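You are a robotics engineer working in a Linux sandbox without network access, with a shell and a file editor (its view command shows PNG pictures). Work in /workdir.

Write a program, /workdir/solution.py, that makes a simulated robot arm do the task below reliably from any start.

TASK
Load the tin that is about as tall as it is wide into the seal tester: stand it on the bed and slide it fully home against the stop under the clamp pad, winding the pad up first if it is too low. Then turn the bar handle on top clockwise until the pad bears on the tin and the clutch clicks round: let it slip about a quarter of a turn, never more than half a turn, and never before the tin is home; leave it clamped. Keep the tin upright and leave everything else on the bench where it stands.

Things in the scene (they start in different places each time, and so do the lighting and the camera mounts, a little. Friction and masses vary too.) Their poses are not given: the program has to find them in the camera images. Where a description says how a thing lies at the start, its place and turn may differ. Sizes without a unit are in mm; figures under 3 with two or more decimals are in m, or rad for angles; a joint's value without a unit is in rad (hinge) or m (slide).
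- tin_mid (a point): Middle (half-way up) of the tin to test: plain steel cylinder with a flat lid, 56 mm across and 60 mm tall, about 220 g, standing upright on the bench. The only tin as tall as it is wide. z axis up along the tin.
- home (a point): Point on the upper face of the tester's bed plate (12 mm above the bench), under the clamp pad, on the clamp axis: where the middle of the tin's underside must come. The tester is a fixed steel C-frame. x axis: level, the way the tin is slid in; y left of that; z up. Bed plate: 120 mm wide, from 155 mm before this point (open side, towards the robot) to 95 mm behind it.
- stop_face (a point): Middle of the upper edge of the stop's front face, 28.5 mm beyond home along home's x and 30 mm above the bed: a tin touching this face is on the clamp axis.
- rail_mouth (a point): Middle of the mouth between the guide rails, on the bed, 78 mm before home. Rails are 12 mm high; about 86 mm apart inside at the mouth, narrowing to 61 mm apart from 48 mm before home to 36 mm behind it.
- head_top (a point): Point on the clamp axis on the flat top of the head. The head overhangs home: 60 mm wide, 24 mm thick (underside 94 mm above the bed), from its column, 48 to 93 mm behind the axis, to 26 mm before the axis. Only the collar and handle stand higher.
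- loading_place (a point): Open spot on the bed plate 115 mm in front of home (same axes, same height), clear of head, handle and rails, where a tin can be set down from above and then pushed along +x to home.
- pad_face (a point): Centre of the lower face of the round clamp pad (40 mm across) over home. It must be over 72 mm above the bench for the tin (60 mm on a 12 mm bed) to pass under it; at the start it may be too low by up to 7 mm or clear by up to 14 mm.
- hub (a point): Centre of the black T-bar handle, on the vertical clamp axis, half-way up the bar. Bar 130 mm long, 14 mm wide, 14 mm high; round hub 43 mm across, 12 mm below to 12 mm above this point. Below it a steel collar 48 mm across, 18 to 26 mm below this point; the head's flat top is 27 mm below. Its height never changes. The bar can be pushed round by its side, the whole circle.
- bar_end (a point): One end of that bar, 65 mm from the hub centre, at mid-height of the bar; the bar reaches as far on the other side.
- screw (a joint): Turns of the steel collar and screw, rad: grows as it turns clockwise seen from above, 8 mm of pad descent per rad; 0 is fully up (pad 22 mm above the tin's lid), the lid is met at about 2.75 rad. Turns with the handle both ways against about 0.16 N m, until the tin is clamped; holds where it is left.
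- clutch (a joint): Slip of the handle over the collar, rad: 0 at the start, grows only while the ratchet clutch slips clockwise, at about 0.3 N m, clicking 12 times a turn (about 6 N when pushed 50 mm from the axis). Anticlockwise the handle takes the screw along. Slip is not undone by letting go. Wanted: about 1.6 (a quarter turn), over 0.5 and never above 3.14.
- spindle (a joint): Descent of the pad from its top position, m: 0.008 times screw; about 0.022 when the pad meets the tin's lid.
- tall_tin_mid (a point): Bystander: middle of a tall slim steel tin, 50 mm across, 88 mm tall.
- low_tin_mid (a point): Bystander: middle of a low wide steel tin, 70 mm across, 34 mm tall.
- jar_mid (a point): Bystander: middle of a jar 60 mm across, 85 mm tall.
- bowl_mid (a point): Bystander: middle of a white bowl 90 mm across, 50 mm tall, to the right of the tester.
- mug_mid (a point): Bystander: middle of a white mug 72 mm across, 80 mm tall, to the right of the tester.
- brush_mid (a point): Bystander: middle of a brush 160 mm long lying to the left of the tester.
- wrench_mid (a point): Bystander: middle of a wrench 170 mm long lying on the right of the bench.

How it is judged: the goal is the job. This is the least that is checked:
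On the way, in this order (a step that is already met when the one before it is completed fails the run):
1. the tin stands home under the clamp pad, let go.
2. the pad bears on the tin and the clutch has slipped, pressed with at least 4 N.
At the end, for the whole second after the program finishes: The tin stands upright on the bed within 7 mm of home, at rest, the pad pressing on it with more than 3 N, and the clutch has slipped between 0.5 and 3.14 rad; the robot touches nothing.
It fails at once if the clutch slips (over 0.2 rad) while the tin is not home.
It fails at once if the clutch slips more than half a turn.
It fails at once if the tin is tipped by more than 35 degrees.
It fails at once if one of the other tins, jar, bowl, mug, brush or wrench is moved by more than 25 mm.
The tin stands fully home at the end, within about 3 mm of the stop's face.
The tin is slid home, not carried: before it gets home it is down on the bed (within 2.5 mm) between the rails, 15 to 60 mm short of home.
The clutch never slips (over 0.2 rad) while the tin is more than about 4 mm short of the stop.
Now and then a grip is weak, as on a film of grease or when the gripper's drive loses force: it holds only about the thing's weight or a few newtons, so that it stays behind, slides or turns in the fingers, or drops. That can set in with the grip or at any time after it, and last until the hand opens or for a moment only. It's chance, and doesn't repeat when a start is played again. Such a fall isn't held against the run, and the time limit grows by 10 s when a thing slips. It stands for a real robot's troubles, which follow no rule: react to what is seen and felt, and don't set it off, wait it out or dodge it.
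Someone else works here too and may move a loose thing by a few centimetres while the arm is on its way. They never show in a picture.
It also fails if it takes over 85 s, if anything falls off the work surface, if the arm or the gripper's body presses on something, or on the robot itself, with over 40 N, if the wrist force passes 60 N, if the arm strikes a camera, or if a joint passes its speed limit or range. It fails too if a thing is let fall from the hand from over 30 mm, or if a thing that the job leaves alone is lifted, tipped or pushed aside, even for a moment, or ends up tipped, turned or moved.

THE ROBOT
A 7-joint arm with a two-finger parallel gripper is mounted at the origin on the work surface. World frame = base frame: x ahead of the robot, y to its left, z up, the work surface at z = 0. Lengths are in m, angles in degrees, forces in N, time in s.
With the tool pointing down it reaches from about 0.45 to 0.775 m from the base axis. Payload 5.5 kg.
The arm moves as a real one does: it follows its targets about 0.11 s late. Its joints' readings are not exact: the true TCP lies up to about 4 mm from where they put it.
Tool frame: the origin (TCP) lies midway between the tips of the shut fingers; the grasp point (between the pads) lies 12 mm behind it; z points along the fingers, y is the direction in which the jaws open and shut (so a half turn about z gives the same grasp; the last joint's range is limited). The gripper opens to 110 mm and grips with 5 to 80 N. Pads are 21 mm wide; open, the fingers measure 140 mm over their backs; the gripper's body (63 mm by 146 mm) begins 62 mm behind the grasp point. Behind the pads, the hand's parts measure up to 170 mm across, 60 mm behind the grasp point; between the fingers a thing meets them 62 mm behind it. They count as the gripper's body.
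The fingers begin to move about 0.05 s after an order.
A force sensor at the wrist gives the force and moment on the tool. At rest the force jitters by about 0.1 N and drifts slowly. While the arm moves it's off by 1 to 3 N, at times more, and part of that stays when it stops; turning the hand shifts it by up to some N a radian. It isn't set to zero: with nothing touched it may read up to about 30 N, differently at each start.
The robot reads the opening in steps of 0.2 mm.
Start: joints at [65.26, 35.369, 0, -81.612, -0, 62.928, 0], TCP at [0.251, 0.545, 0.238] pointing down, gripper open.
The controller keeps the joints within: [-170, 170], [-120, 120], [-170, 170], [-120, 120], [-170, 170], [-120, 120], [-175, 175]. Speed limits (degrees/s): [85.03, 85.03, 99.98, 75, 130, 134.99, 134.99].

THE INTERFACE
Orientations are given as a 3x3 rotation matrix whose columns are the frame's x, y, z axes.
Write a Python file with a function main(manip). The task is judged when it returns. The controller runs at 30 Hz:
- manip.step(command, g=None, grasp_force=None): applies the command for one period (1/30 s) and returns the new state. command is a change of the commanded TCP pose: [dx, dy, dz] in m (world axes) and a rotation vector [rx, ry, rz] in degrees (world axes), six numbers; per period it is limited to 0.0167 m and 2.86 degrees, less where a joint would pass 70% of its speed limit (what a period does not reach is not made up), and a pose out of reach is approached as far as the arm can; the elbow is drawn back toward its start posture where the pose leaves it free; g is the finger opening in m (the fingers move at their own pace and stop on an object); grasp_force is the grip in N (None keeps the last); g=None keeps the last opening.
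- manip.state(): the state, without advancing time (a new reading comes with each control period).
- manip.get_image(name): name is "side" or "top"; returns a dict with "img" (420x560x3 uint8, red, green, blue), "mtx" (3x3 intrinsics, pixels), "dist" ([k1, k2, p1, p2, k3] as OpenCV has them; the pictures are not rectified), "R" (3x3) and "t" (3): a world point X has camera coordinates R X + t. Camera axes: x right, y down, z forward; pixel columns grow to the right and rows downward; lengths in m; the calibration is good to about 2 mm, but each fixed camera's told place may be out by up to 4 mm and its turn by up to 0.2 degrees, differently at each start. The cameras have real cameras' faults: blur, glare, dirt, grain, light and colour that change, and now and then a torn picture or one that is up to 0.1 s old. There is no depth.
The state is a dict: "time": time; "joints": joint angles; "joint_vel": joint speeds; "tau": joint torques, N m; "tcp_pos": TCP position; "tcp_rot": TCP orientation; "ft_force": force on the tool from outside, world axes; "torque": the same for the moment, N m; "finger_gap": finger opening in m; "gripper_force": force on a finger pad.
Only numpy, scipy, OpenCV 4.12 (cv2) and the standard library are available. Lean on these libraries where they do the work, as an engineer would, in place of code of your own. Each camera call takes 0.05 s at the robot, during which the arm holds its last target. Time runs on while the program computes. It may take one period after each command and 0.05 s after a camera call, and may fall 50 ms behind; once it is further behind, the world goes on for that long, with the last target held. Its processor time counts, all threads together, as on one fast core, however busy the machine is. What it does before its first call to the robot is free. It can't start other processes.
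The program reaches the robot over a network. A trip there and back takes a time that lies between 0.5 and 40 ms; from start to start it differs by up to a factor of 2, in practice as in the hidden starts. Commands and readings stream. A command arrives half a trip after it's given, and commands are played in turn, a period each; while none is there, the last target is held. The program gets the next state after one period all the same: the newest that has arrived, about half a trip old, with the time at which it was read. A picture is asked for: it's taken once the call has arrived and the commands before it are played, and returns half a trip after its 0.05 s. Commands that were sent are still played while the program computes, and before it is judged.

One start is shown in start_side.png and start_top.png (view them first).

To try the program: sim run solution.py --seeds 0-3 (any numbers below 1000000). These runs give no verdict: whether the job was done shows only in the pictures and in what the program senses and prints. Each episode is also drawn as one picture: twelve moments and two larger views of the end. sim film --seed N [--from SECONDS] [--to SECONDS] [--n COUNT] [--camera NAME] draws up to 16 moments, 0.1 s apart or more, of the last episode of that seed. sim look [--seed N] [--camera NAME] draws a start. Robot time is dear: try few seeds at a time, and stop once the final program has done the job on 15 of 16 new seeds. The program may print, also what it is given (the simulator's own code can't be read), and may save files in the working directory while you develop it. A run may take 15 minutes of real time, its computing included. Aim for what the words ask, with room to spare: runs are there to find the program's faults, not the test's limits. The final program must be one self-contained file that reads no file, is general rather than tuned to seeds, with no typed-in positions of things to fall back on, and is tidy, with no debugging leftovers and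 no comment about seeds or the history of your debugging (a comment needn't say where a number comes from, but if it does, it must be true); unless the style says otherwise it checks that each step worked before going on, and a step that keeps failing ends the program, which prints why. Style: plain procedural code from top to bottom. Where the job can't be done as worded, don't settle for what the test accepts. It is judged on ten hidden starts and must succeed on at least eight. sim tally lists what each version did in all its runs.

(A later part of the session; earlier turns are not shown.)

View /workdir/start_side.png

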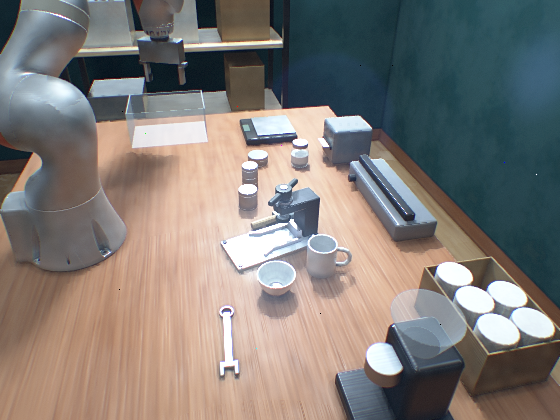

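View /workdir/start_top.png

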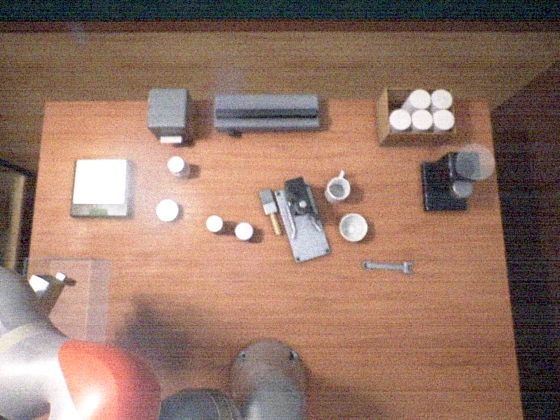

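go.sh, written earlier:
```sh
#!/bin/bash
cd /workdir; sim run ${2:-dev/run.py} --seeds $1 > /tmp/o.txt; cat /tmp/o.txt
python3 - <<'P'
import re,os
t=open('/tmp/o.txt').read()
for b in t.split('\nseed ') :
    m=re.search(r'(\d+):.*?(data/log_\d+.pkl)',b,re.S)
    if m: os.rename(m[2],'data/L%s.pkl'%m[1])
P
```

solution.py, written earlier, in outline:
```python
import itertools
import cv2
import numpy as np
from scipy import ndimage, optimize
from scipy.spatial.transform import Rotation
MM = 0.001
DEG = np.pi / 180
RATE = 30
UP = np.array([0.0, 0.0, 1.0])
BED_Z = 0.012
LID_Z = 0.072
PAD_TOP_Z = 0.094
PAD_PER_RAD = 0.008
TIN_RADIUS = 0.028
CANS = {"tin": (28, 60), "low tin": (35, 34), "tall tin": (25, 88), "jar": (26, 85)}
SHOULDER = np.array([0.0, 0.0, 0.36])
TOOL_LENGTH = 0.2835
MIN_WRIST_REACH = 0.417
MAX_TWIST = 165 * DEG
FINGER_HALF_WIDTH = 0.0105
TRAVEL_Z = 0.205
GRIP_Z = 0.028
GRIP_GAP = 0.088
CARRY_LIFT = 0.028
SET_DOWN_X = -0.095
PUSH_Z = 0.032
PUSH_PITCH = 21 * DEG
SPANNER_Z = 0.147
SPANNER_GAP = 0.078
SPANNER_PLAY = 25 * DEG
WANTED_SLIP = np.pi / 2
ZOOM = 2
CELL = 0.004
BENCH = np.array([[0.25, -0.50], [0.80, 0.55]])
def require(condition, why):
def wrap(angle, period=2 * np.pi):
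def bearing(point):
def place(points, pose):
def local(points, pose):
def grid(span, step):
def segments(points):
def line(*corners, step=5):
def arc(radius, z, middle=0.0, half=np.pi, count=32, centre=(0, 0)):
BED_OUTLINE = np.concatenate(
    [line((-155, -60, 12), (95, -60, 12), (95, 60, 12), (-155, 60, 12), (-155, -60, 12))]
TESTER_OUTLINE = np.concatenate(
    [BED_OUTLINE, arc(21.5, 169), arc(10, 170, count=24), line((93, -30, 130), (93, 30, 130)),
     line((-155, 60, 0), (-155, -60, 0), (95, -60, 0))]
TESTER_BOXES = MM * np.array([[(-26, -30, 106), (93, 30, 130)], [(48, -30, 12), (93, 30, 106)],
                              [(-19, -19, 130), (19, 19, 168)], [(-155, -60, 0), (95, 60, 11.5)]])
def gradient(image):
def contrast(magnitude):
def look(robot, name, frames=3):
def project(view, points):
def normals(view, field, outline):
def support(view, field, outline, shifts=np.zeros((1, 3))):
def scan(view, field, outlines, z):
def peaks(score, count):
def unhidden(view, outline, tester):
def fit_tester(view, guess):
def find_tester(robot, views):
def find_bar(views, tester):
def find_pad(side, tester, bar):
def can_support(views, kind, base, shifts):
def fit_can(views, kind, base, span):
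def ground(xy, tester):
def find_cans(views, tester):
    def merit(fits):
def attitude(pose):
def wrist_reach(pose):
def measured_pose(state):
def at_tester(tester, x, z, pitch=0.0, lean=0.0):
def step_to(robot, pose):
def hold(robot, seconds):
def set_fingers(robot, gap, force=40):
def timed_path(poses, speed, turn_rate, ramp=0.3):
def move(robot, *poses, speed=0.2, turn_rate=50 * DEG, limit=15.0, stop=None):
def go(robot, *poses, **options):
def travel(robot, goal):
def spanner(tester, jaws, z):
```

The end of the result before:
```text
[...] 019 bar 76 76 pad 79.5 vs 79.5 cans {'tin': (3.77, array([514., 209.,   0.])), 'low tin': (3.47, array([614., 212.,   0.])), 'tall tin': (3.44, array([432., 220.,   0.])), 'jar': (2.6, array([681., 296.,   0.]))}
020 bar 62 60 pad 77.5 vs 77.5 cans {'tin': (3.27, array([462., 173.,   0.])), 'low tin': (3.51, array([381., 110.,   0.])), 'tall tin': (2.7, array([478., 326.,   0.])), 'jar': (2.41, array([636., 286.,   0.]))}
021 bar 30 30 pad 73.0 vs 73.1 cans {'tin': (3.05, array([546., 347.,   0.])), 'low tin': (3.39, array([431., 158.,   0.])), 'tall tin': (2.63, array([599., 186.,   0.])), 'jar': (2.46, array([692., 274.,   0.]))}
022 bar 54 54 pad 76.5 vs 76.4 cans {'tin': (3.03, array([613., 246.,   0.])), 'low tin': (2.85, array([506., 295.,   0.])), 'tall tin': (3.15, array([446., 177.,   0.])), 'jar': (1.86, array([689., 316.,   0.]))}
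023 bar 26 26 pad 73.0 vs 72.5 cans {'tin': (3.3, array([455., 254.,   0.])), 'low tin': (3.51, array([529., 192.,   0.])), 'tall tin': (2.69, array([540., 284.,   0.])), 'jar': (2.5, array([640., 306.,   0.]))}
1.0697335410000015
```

```bash
cd /workdir; time dev/go.sh 0; ls pics
```

```text
seed 0: ran (45.46 s, 1.45 s of it while the program computed)
  peaks (forces smoothed over 0.04 s; joint_speed as a share of its limit): {'wrist_N': 54.62, 'joint_speed': 0.42}
  printed:
    cans {'tin': (3.14, array([428., 169.,   0.])), 'low tin': (2.84, array([466., 285.,   0.])), 'tall tin': (2.95, array([605., 224.,   0.])), 'jar': (2.5, array([688., 272.,   0.]))}
    [ 0.58371029 -0.12084478 -0.33728277] 4.0 0.0685
    seen 1.6833 [-0. -0.  0.  0. -0.  0.]
    twist 143.62824945415286 32.62824945415287
    turn 7.7833
    turned 11.1167
    121.99999999999999 0.08200000000000002
    wound 13.225 [ 0.   0.  -0.   0.1 -0.1 -0. ]
    hover 15.225 [-0.1 -0.   0.3  0.  -0.3  0.2]
    (np.float32(2.2120862), array([0.4295, 0.169 , 0.    ]))
    down 17.1833 [-0.  -0.   0.1  0.  -0.1  0.1]
    0.055439999999999996
    grip 17.5167 [-0.  -0.   0.  -0.  -0.1  0.1]
    lifted 18.2167 [-0.  -0.  -0.2  0.   0.  -0. ]
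    staged 20.1583 [-0.2  0.1 -0.1 -0.  -0.2  0.1]
    over 22.0667 [-0.2  0.1 -0.1 -0.  -0.2  0. ]
    False
    set 24.0667 [-0.1  0.  -0.1  0.  -0.2  0. ]
    [ 4.93972645e-01 -8.94203883e-02  3.98873383e-02 -3.37279834e-01
     -3.06068699e-04  7.59049733e-05]
    open 24.5333 [ 0. -0.  0. -0. -0. -0.]
    behind 26.3 [ 0. -0. -0.  0. -0.  0.]
    near 29.2417 [-0.2  0.1 -0.1  0.  -0.8  0.1]
    False
    pushed 31.1083 [-0.3  0.1 -0.1  0.1 -0.7  0.1]
    [-3.88622862e-02 -6.59061500e-05  3.17244044e-02]
    back 32.675 [ 0.2 -0.1 -0.3 -0.   0.9 -0. ]
    twist -74.3717505458471 112.24797384550592
    turn 36.85
    turned 42.05
    done 43.75 [ 0.1 -0.  -0.2  0.  -0.1 -0.2]
    data/log_442347.pkl
seed 0 drawn, picture: /workdir/pics/film_25_0.png
1 run
film_25_0.png

real	1m2.471s
user	0m0.080s
sys	0m0.015s
```

View /workdir/pics/film_25_0.png

```bash
cd /workdir; cat > dev/plot.py <<'E'
import sys,pickle,numpy as np,cv2
L=pickle.load(open('data/L%s.pkl'%sys.argv[1],'rb'))
S=[s for _,_,s in L['steps']]
t=np.array([s['time'] for s in S]); t0,t1=(float(sys.argv[2]),float(sys.argv[3])) if len(sys.argv)>2 else (t[0],t[-1])
k=(t>=t0)&(t<=t1); t=t[k]
G=lambda n:np.array([s[n] for s in S])[k]
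F=G('ft_force');M=G('torque')
rows=[('F',F-F[0]),('Mxy',(M-M[0])[:,:2]),('Mz',(M-M[0])[:,2:]),('q7',G('joints')[:,6:]),('tau7',G('tau')[:,6:]),('z',G('tcp_pos')[:,2:]),('gap mm/gf',np.c_[G('finger_gap')*1000,G('gripper_force')])]
W,H=1700,210; out=[]
for n,Y in rows:
    im=np.full((H,W,3),255,np.uint8); lo,hi=Y.min(),Y.max()+1e-9
    if n=='F': lo,hi=max(lo,-12),min(hi,12)
    for tt in range(int(t0)+1,int(t1)+1):
        x=int((tt-t0)/(t1-t0)*(W-1)); cv2.line(im,(x,0),(x,H),(225,225,225)); cv2.putText(im,str(tt),(x,H-2),0,.35,(0,0,0))
    for v in np.linspace(lo,hi,6):
        y=int(H-12-(v-lo)/(hi-lo)*(H-24)); cv2.line(im,(0,y),(W,y),(225,225,225)); cv2.putText(im,'%.3f'%v,(0,y),0,.4,(0,0,0))
    for j in range(Y.shape[1]):
        cv2.polylines(im,[np.c_[(t-t0)/(t1-t0)*(W-1),H-12-(Y[:,j]-lo)/(hi-lo)*(H-24)].astype(np.int32)],False,[(0,0,255),(0,150,0),(255,0,0)][j],1,cv2.LINE_AA)
    cv2.putText(im,n,(80,15),0,.6,(0,0,0),2); out.append(im)
cv2.imwrite('/tmp/p.png',np.vstack(out))
E
python3 dev/plot.py 0
```

View /tmp/p.png

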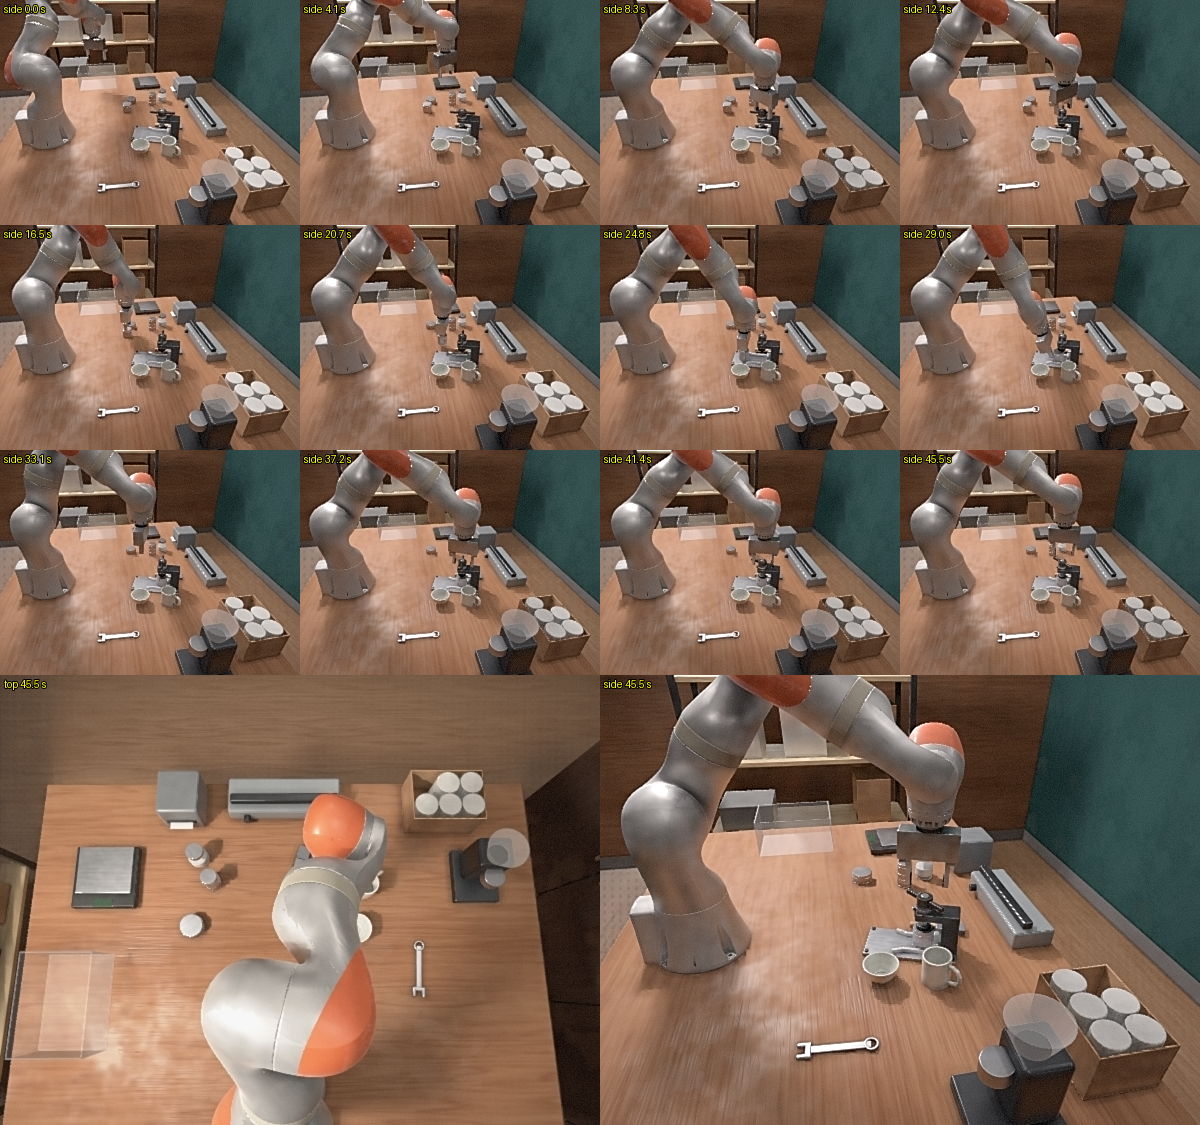

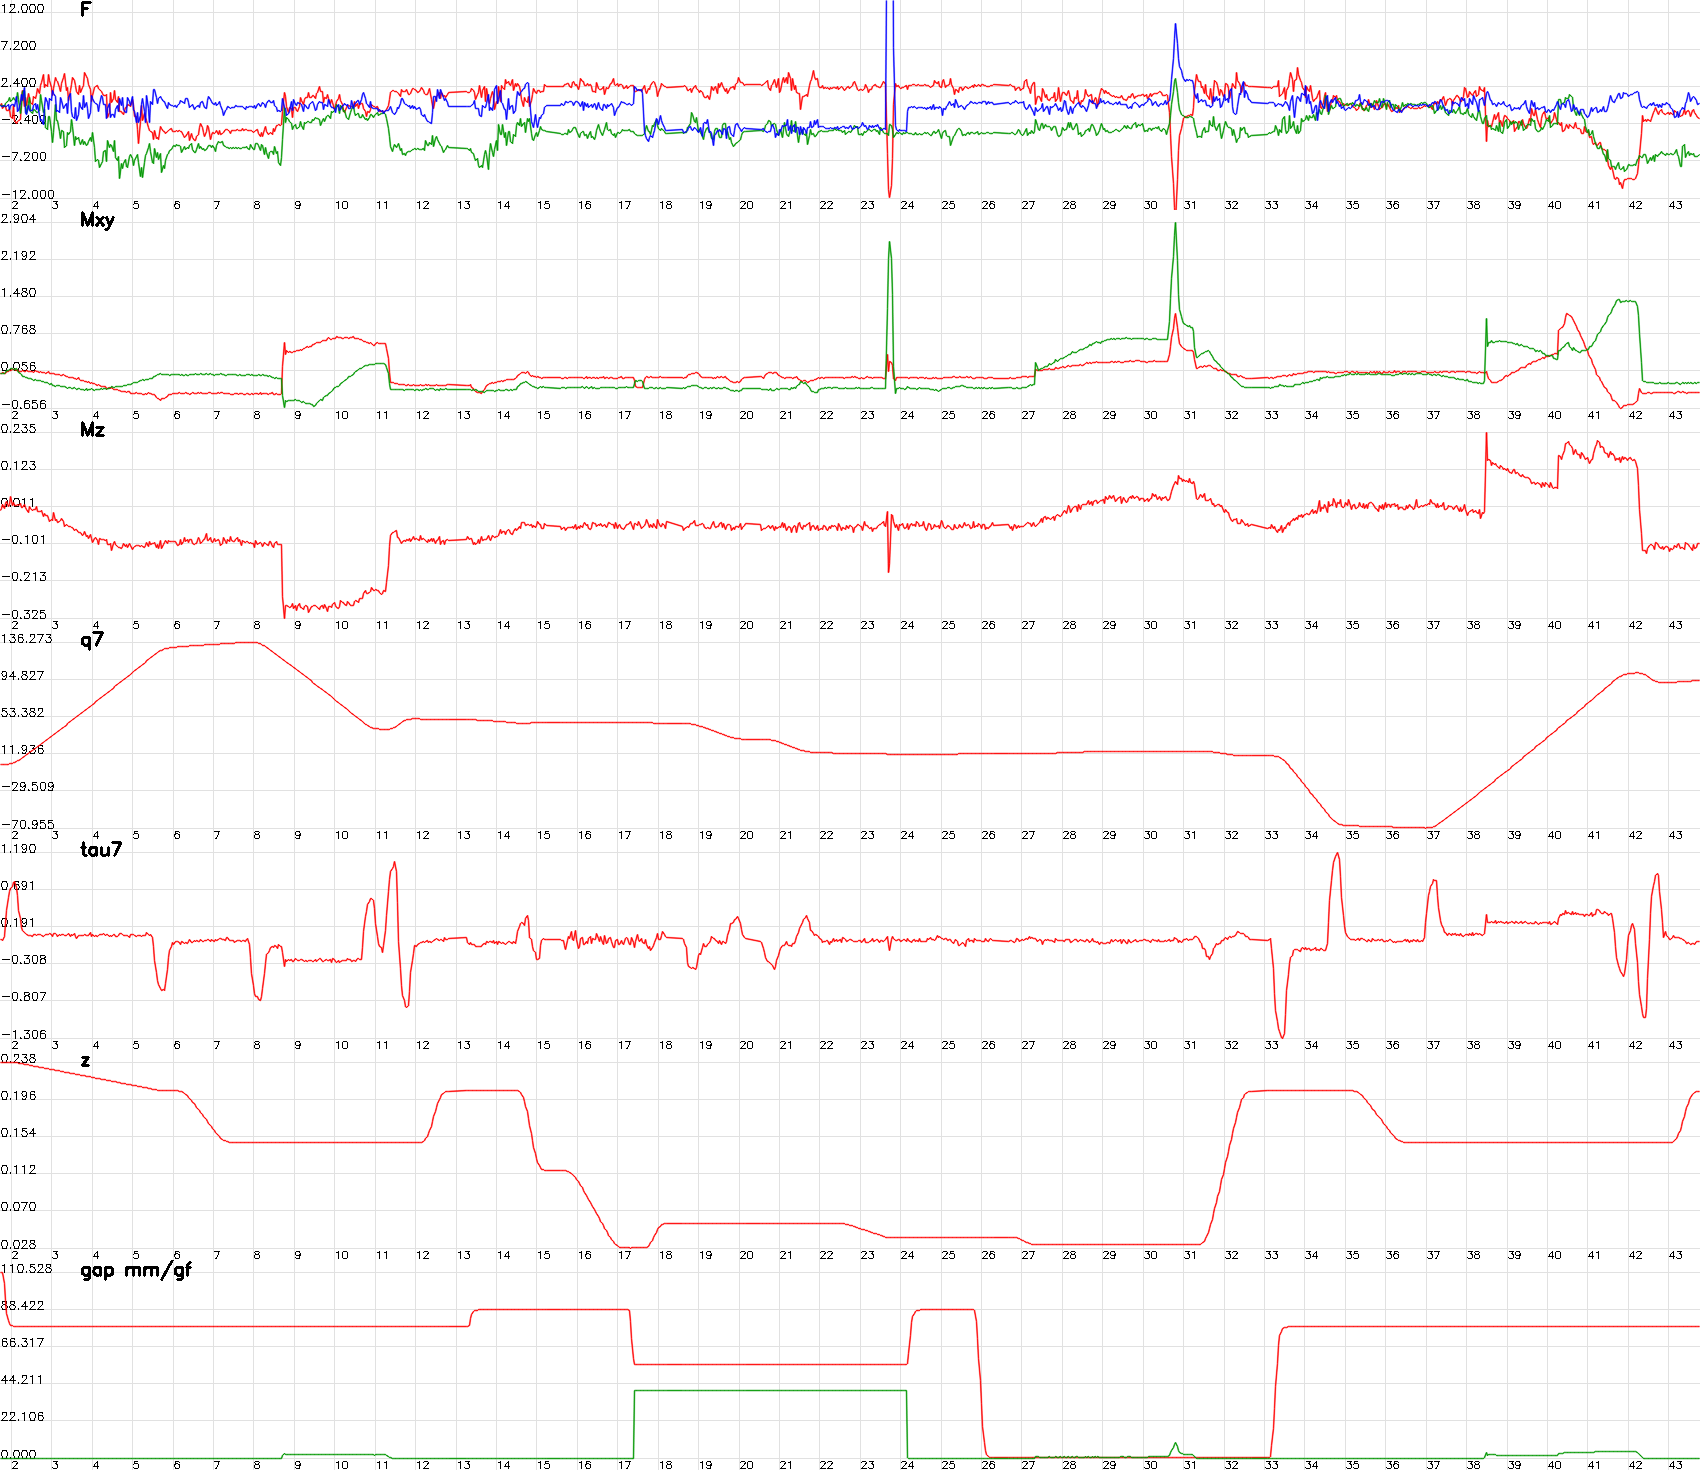

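```bash
cd /workdir; python3 dev/plot.py 0 36.5 43; python3 - <<'E'
import pickle,numpy as np,cv2
np.set_printoptions(precision=2,suppress=True,linewidth=200)
L=pickle.load(open('data/L0.pkl','rb'))
for c,g,s in L['steps']:
    if 23.4<s['time']<23.9 or 30.45<s['time']<31.0: print('%.3f'%s['time'],c[:3]*1000,s['tcp_pos']*1000,s['ft_force'],s['torque'])
I=[(s,d) for n,s,d in L['imgs'][10:] if n=='side'][::3]
T=[]
for s,d in I:
    T.append(cv2.resize(d['img'][130:270,200:350],None,fx=3.2,fy=3.2,interpolation=cv2.INTER_CUBIC))
T.append(T[0]*0)
cv2.imwrite('/tmp/a.png',np.vstack([np.hstack(T[:4]),np.hstack(T[4:8])])[...,::-1])
E
```

View /tmp/p.png

View /tmp/a.png

```text
23.433 [ 0.   0.  -0.5] [493.98 -89.4   43.31] [  6.98   5.11 -16.41] [ 0.29 -0.33  0.03]
23.467 [ 0.   0.  -0.5] [493.98 -89.4   42.8 ] [  6.88   4.57 -16.9 ] [ 0.29 -0.32  0.03]
23.500 [ 0.   0.  -0.5] [493.99 -89.41  42.3 ] [  6.9    5.54 -17.03] [ 0.29 -0.32  0.03]
23.533 [ 0.   0.  -0.5] [493.98 -89.41  41.8 ] [  7.12   5.45 -17.17] [ 0.29 -0.32  0.04]
23.567 [ 0.   0.  -0.5] [493.98 -89.4   41.31] [  7.61   4.83 -16.86] [ 0.28 -0.33  0.04]
23.600 [ 0.   0.  -0.5] [493.98 -89.4   40.8 ] [  7.55   4.73 -16.94] [ 0.28 -0.33  0.03]
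23.633 [ 0.   0.  -0.5] [493.98 -89.41  40.3 ] [  7.23   4.73 -17.1 ] [ 0.27 -0.33  0.03]
23.667 [ 0.   0.  -0.5] [493.97 -89.42  39.89] [-1.71  4.73 18.8 ] [0.72 1.2  0.07]
23.700 [0. 0. 0.] [494.   -89.45  39.74] [-6.34  4.56 36.23] [ 0.41  2.14 -0.11]
23.733 [-0.09 -0.01  2.14] [494.07 -89.48  39.53] [-7.34  5.96 47.62] [ 0.59  2.49 -0.08]
23.767 [0. 0. 0.] [494.17 -89.53  39.27] [-5.77  5.79 42.  ] [0.58 2.16 0.07]
23.800 [0. 0. 0.] [494.15 -89.52  39.31] [-2.29  5.34 22.04] [0.53 1.46 0.06]
23.833 [0. 0. 0.] [494.14 -89.5   39.47] [ 4.68  4.23 -6.44] [0.28 0.08 0.04]
23.867 [0. 0. 0.] [494.13 -89.51  39.58] [  7.31   4.6  -16.48] [ 0.23 -0.42  0.02]
30.475 [ 0.38 -0.13  0.  ] [ 544.78 -107.21   31.92] [  5.76   5.27 -13.84] [0.6  0.6  0.12]
30.508 [ 0.38 -0.13  0.  ] [ 545.15 -107.35   31.91] [  5.83   5.36 -13.82] [0.6  0.61 0.11]
30.542 [ 0.38 -0.13  0.  ] [ 545.52 -107.48   31.91] [  5.86   5.18 -13.35] [0.59 0.61 0.12]
30.575 [ 0.38 -0.13  0.  ] [ 545.9  -107.61   31.91] [  5.94   4.69 -13.79] [0.6  0.61 0.11]
30.608 [ 0.38 -0.13  0.  ] [ 546.28 -107.75   31.91] [  5.86   5.17 -13.62] [0.6  0.61 0.11]
30.642 [ 0.38 -0.13  0.  ] [ 546.64 -107.87   31.91] [  3.66   6.03 -13.35] [0.73 0.95 0.11]
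30.675 [ 0.38 -0.13  0.  ] [ 546.84 -107.96   31.83] [  0.96   7.02 -12.31] [0.89 1.39 0.12]
30.708 [ 0.38 -0.13  0.  ] [ 547.02 -108.05   31.72] [ -2.04   8.5  -10.54] [1.06 1.77 0.13]
30.742 [0. 0. 0.] [ 547.21 -108.12   31.65] [-5.48 10.17 -7.93] [1.23 2.19 0.15]
30.775 [-2.16  0.69 -0.28] [ 547.36 -108.19   31.56] [-8.57 11.4  -5.3 ] [1.41 2.6  0.16]
30.808 [0. 0. 0.] [ 547.49 -108.23   31.49] [-10.48  11.88  -3.35] [1.51 2.86 0.16]
30.842 [0. 0. 0.] [ 547.43 -108.17   31.46] [-5.03 10.05 -5.92] [1.25 2.12 0.15]
30.875 [0. 0. 0.] [ 547.24 -108.05   31.49] [-1.3   8.76 -7.86] [1.07 1.47 0.18]
30.908 [0. 0. 0.] [ 547.05 -108.02   31.55] [ 0.61  7.79 -8.93] [0.94 1.18 0.17]
30.942 [0. 0. 0.] [ 546.91 -107.98   31.55] [ 1.54  7.2  -9.39] [0.89 1.04 0.17]
30.975 [0. 0. 0.] [ 546.84 -107.96   31.58] [  2.19   7.05 -10.13] [0.86 0.97 0.17]
```

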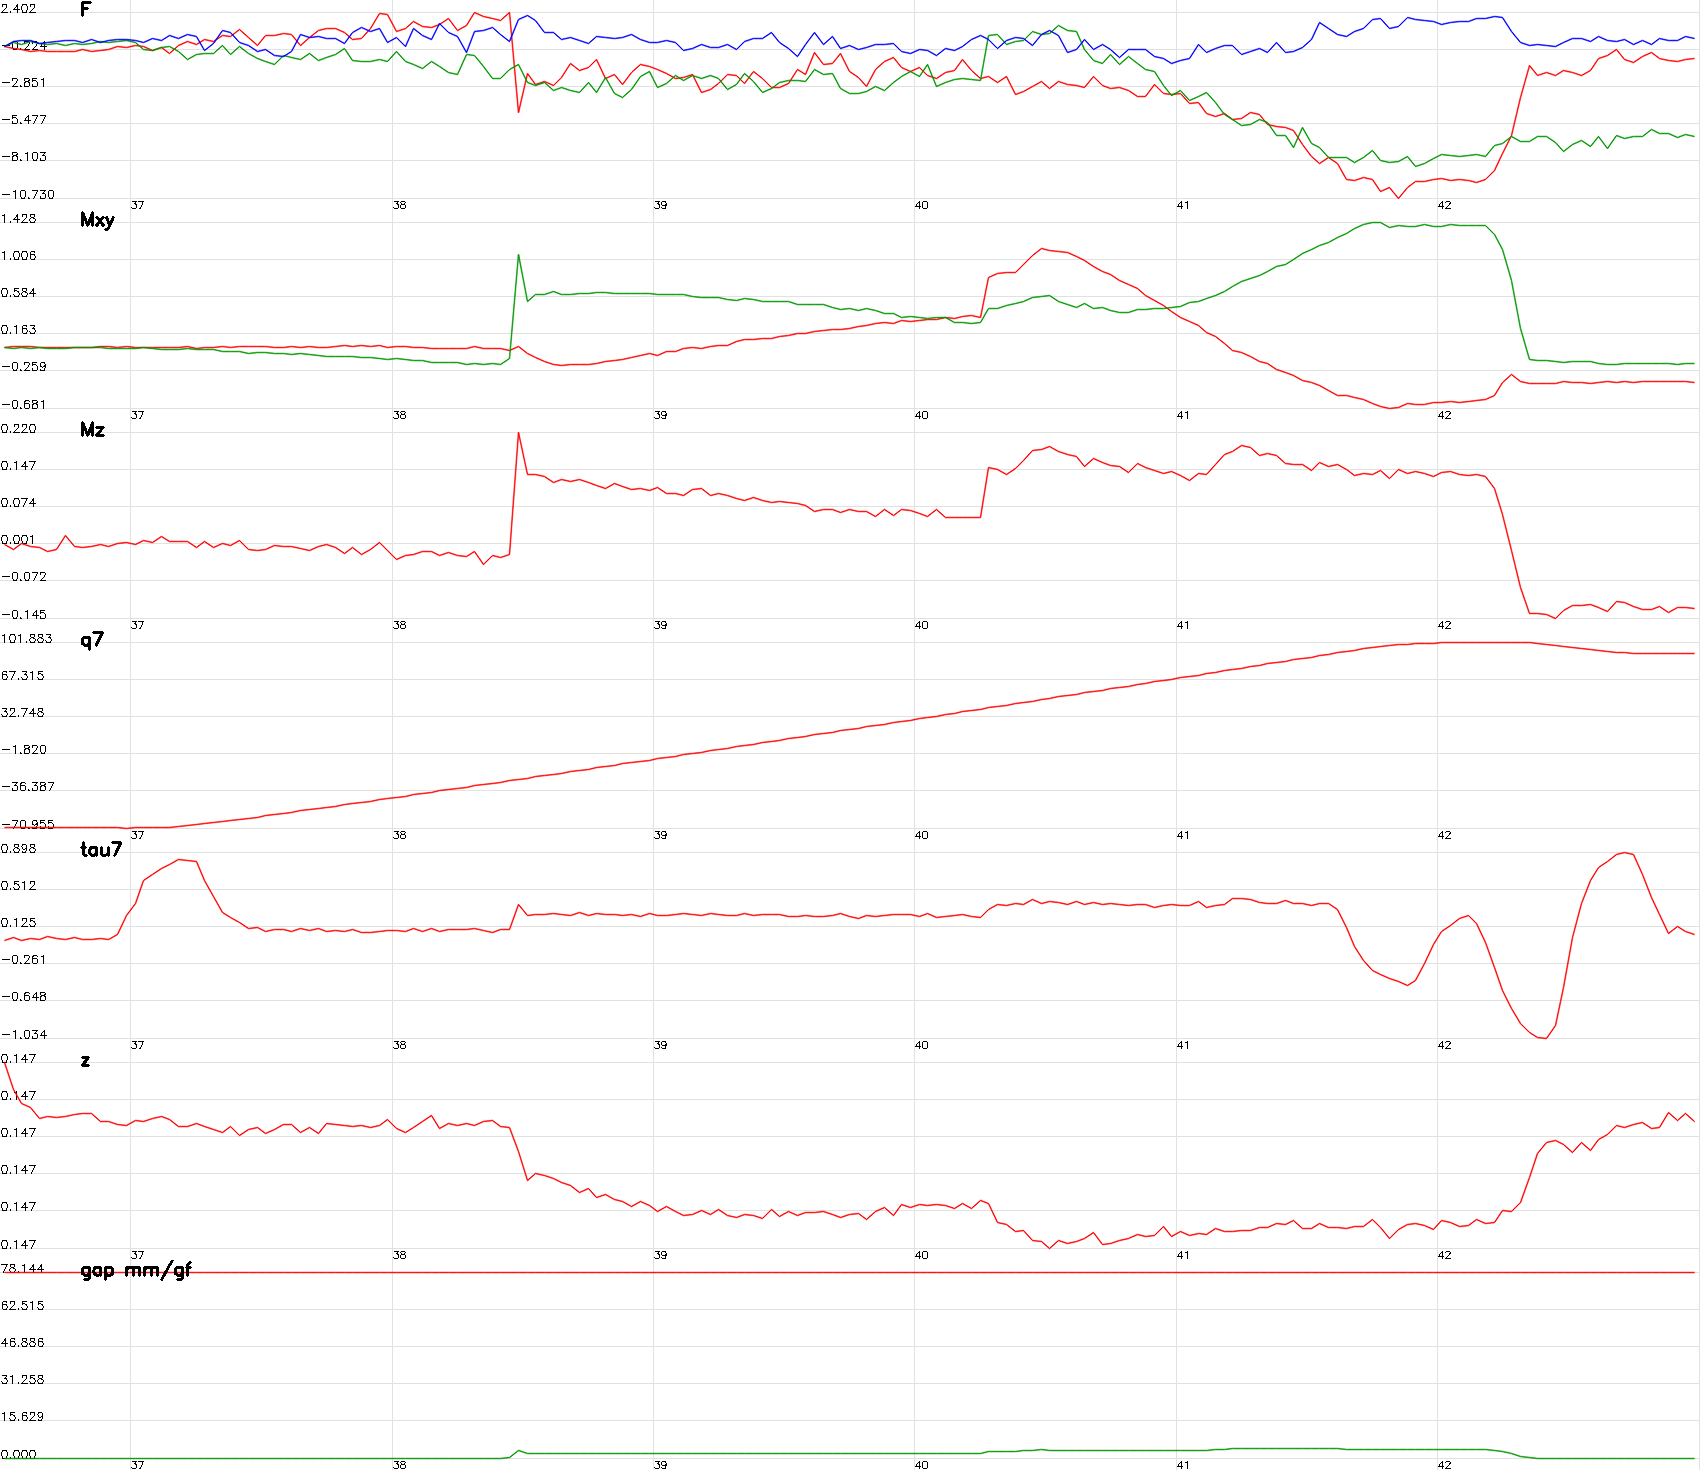

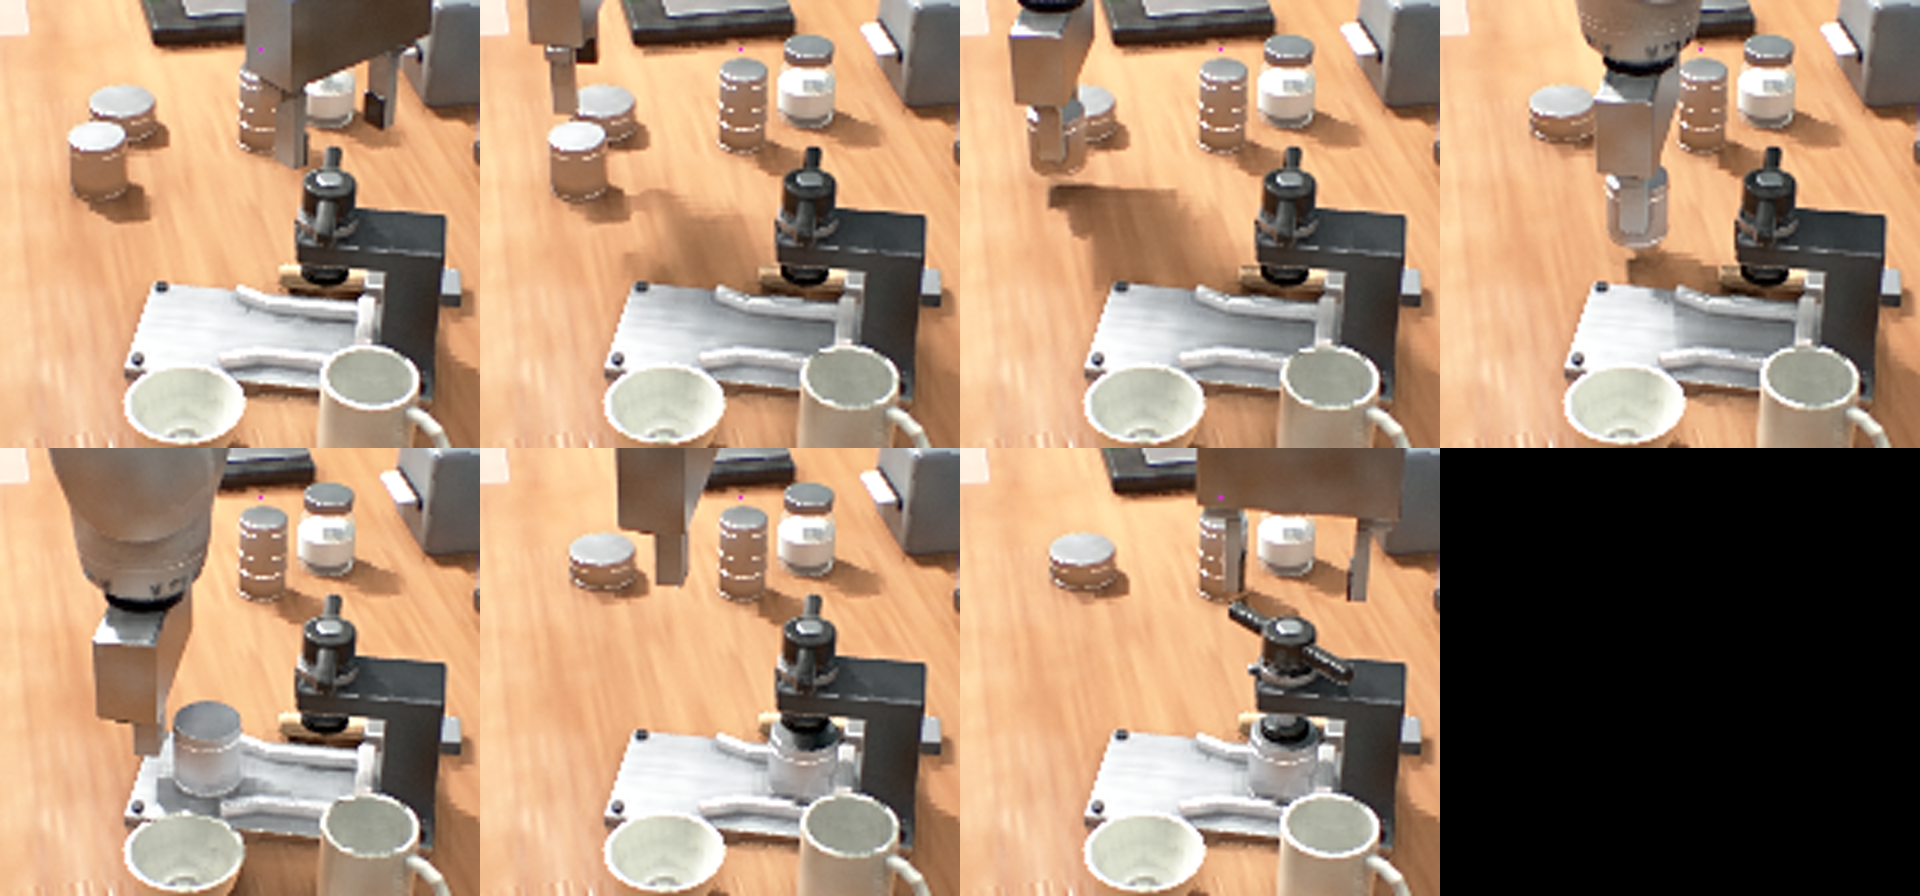

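```bash
cd /workdir; cat > dev/off2.py <<'E'
import sys,glob,pickle,time,itertools,types,io,contextlib; sys.path.insert(0,'.')
from solution import *
import solution
np.set_printoptions(precision=2,suppress=True,linewidth=200)
J=[]
for f in sorted(glob.glob('data/s*.pkl')):
    d=pickle.load(open(f,'rb')); it={n:itertools.cycle(d[n]) for n in('top','side')}
    robot={'manip':types.SimpleNamespace(get_image=lambda n:next(it[n])),"picture shift": {"top": np.zeros(2), "side": np.zeros(2)}}
    V={n:look(robot,n) for n in('top','side')}
    te=find_tester(robot,V)
    with contextlib.redirect_stdout(io.StringIO()): c=find_cans(V,te)
    sh=grid(.05,.002); near=np.linalg.norm(sh,axis=1)<.012; out=[]
    for k,b in c.items():
        s=can_support({'side':V['side']},k,b,sh); out.append('%s %.2f/%.2f off %s'%(k,s[near].max(),s[~near].max(),(sh[near][s[near].argmax()][:2]*1000).round()))
    print(f[6:9],' | '.join(out))
    j=max((c['jar'],c['tall tin']),key=lambda b:b[0])
    J.append([[max(sum(support(v,fl,arc(r,h)+j,grid(.008,.001)) for v in V.values() for fl in('warmth','edge'))) for h in (79,82,85,88)] for r in (22,23,24,25,26,27,28)])
print(np.mean(J,0))
E
python3 dev/off2.py
```

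```text
000 tin 1.91/0.77 off [0. 0.] | low tin 1.63/0.87 off [0. 0.] | tall tin 1.82/1.14 off [ 0. -2.] | jar 1.59/1.30 off [-2. -4.]
001 tin 2.26/1.53 off [0. 2.] | low tin 2.23/1.40 off [0. 0.] | tall tin 1.91/1.27 off [0. 0.] | jar 1.61/0.95 off [0. 0.]
002 tin 2.08/1.47 off [ 0. -2.] | low tin 1.42/1.13 off [ 0. -2.] | tall tin 1.53/1.36 off [ 0. -4.] | jar 1.14/1.09 off [-2. -8.]
003 tin 2.12/1.53 off [ 0. -2.] | low tin 2.17/1.31 off [ 0. -2.] | tall tin 1.29/0.92 off [0. 0.] | jar 2.00/1.56 off [ 0. -4.]
004 tin 1.52/1.08 off [0. 2.] | low tin 1.55/0.95 off [0. 2.] | tall tin 1.62/1.13 off [0. 2.] | jar 1.31/1.00 off [0. 2.]
005 tin 1.35/0.99 off [0. 2.] | low tin 1.70/1.01 off [0. 0.] | tall tin 1.66/1.04 off [0. 0.] | jar 1.36/0.84 off [0. 0.]
006 tin 1.78/1.35 off [ 0. -2.] | low tin 2.25/1.41 off [0. 0.] | tall tin 2.11/1.33 off [0. 0.] | jar 1.46/1.13 off [-2. -4.]
007 tin 2.11/1.27 off [0. 0.] | low tin 1.21/0.98 off [ 2. -2.] | tall tin 1.55/1.06 off [0. 0.] | jar 1.48/1.06 off [ 0. -2.]
008 tin 2.15/1.43 off [0. 0.] | low tin 2.35/1.40 off [0. 0.] | tall tin 1.92/1.22 off [ 0. -2.] | jar 1.48/1.17 off [-2. -4.]
009 tin 1.76/1.08 off [ 0. -2.] | low tin 1.99/1.23 off [0. 2.] | tall tin 1.88/1.15 off [0. 0.] | jar 1.28/0.98 off [-2. -2.]
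010 tin 2.34/1.53 off [0. 0.] | low tin 2.34/1.50 off [0. 2.] | tall tin 1.44/1.14 off [0. 0.] | jar 1.13/0.88 off [ 0. -2.]
011 tin 2.16/1.34 off [0. 0.] | low tin 2.26/1.45 off [0. 0.] | tall tin 2.07/1.14 off [0. 0.] | jar 1.35/0.99 off [-2. -2.]
012 tin 1.22/1.13 off [2. 2.] | low tin 1.19/0.88 off [0. 0.] | tall tin 1.81/1.02 off [0. 0.] | jar 1.53/1.06 off [-2. -2.]
013 tin 2.35/1.56 off [0. 0.] | low tin 1.60/0.97 off [0. 2.] | tall tin 2.07/1.53 off [0. 2.] | jar 1.68/1.03 off [0. 0.]
014 tin 1.78/1.02 off [0. 2.] | low tin 1.82/1.27 off [0. 2.] | tall tin 2.13/1.39 off [0. 0.] | jar 0.82/0.59 off [ 0. -2.]
015 tin 1.54/1.49 off [0. 0.] | low tin 1.32/0.94 off [0. 0.] | tall tin 1.91/1.31 off [0. 0.] | jar 1.03/1.19 off [ 0. -4.]
016 tin 1.50/1.23 off [0. 0.] | low tin 2.32/1.52 off [0. 0.] | tall tin 2.01/1.27 off [0. 0.] | jar 0.78/0.81 off [ 0. -2.]
017 tin 1.73/0.86 off [0. 0.] | low tin 1.30/0.68 off [0. 0.] | tall tin 1.81/1.08 off [0. 0.] | jar 1.34/1.00 off [ 0. -2.]
018 tin 1.67/1.21 off [0. 2.] | low tin 2.21/1.44 off [0. 2.] | tall tin 2.16/1.25 off [0. 2.] | jar 1.56/1.27 off [-2.  2.]
019 tin 2.52/1.83 off [0. 0.] | low tin 2.18/1.51 off [0. 0.] | tall tin 2.25/1.61 off [0. 0.] | jar 1.50/1.33 off [0. 0.]
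020 tin 2.08/1.37 off [ 0. -2.] | low tin 2.28/1.14 off [ 0. -2.] | tall tin 1.59/1.26 off [ 0. -4.] | jar 1.61/1.29 off [-2. -4.]
021 tin 1.81/1.24 off [0. 2.] | low tin 2.07/1.32 off [0. 0.] | tall tin 1.51/0.94 off [0. 2.] | jar 1.53/1.02 off [-2.  0.]
022 tin 2.00/1.20 off [-2. -2.] | low tin 1.60/1.11 off [0. 0.] | tall tin 1.85/1.03 off [0. 0.] | jar 1.40/0.98 off [0. 0.]
023 tin 2.04/1.35 off [0. 0.] | low tin 2.19/1.36 off [0. 0.] | tall tin 1.52/1.02 off [0. 0.] | jar 1.42/1.12 off [ 0. -2.]
[[1.28 1.35 1.38 1.35]
 [1.39 1.46 1.48 1.46]
 [1.5  1.58 1.59 1.55]
 [1.59 1.69 1.69 1.61]
 [1.65 1.77 1.76 1.66]
 [1.68 1.8  1.79 1.67]
 [1.67 1.78 1.77 1.66]]
```

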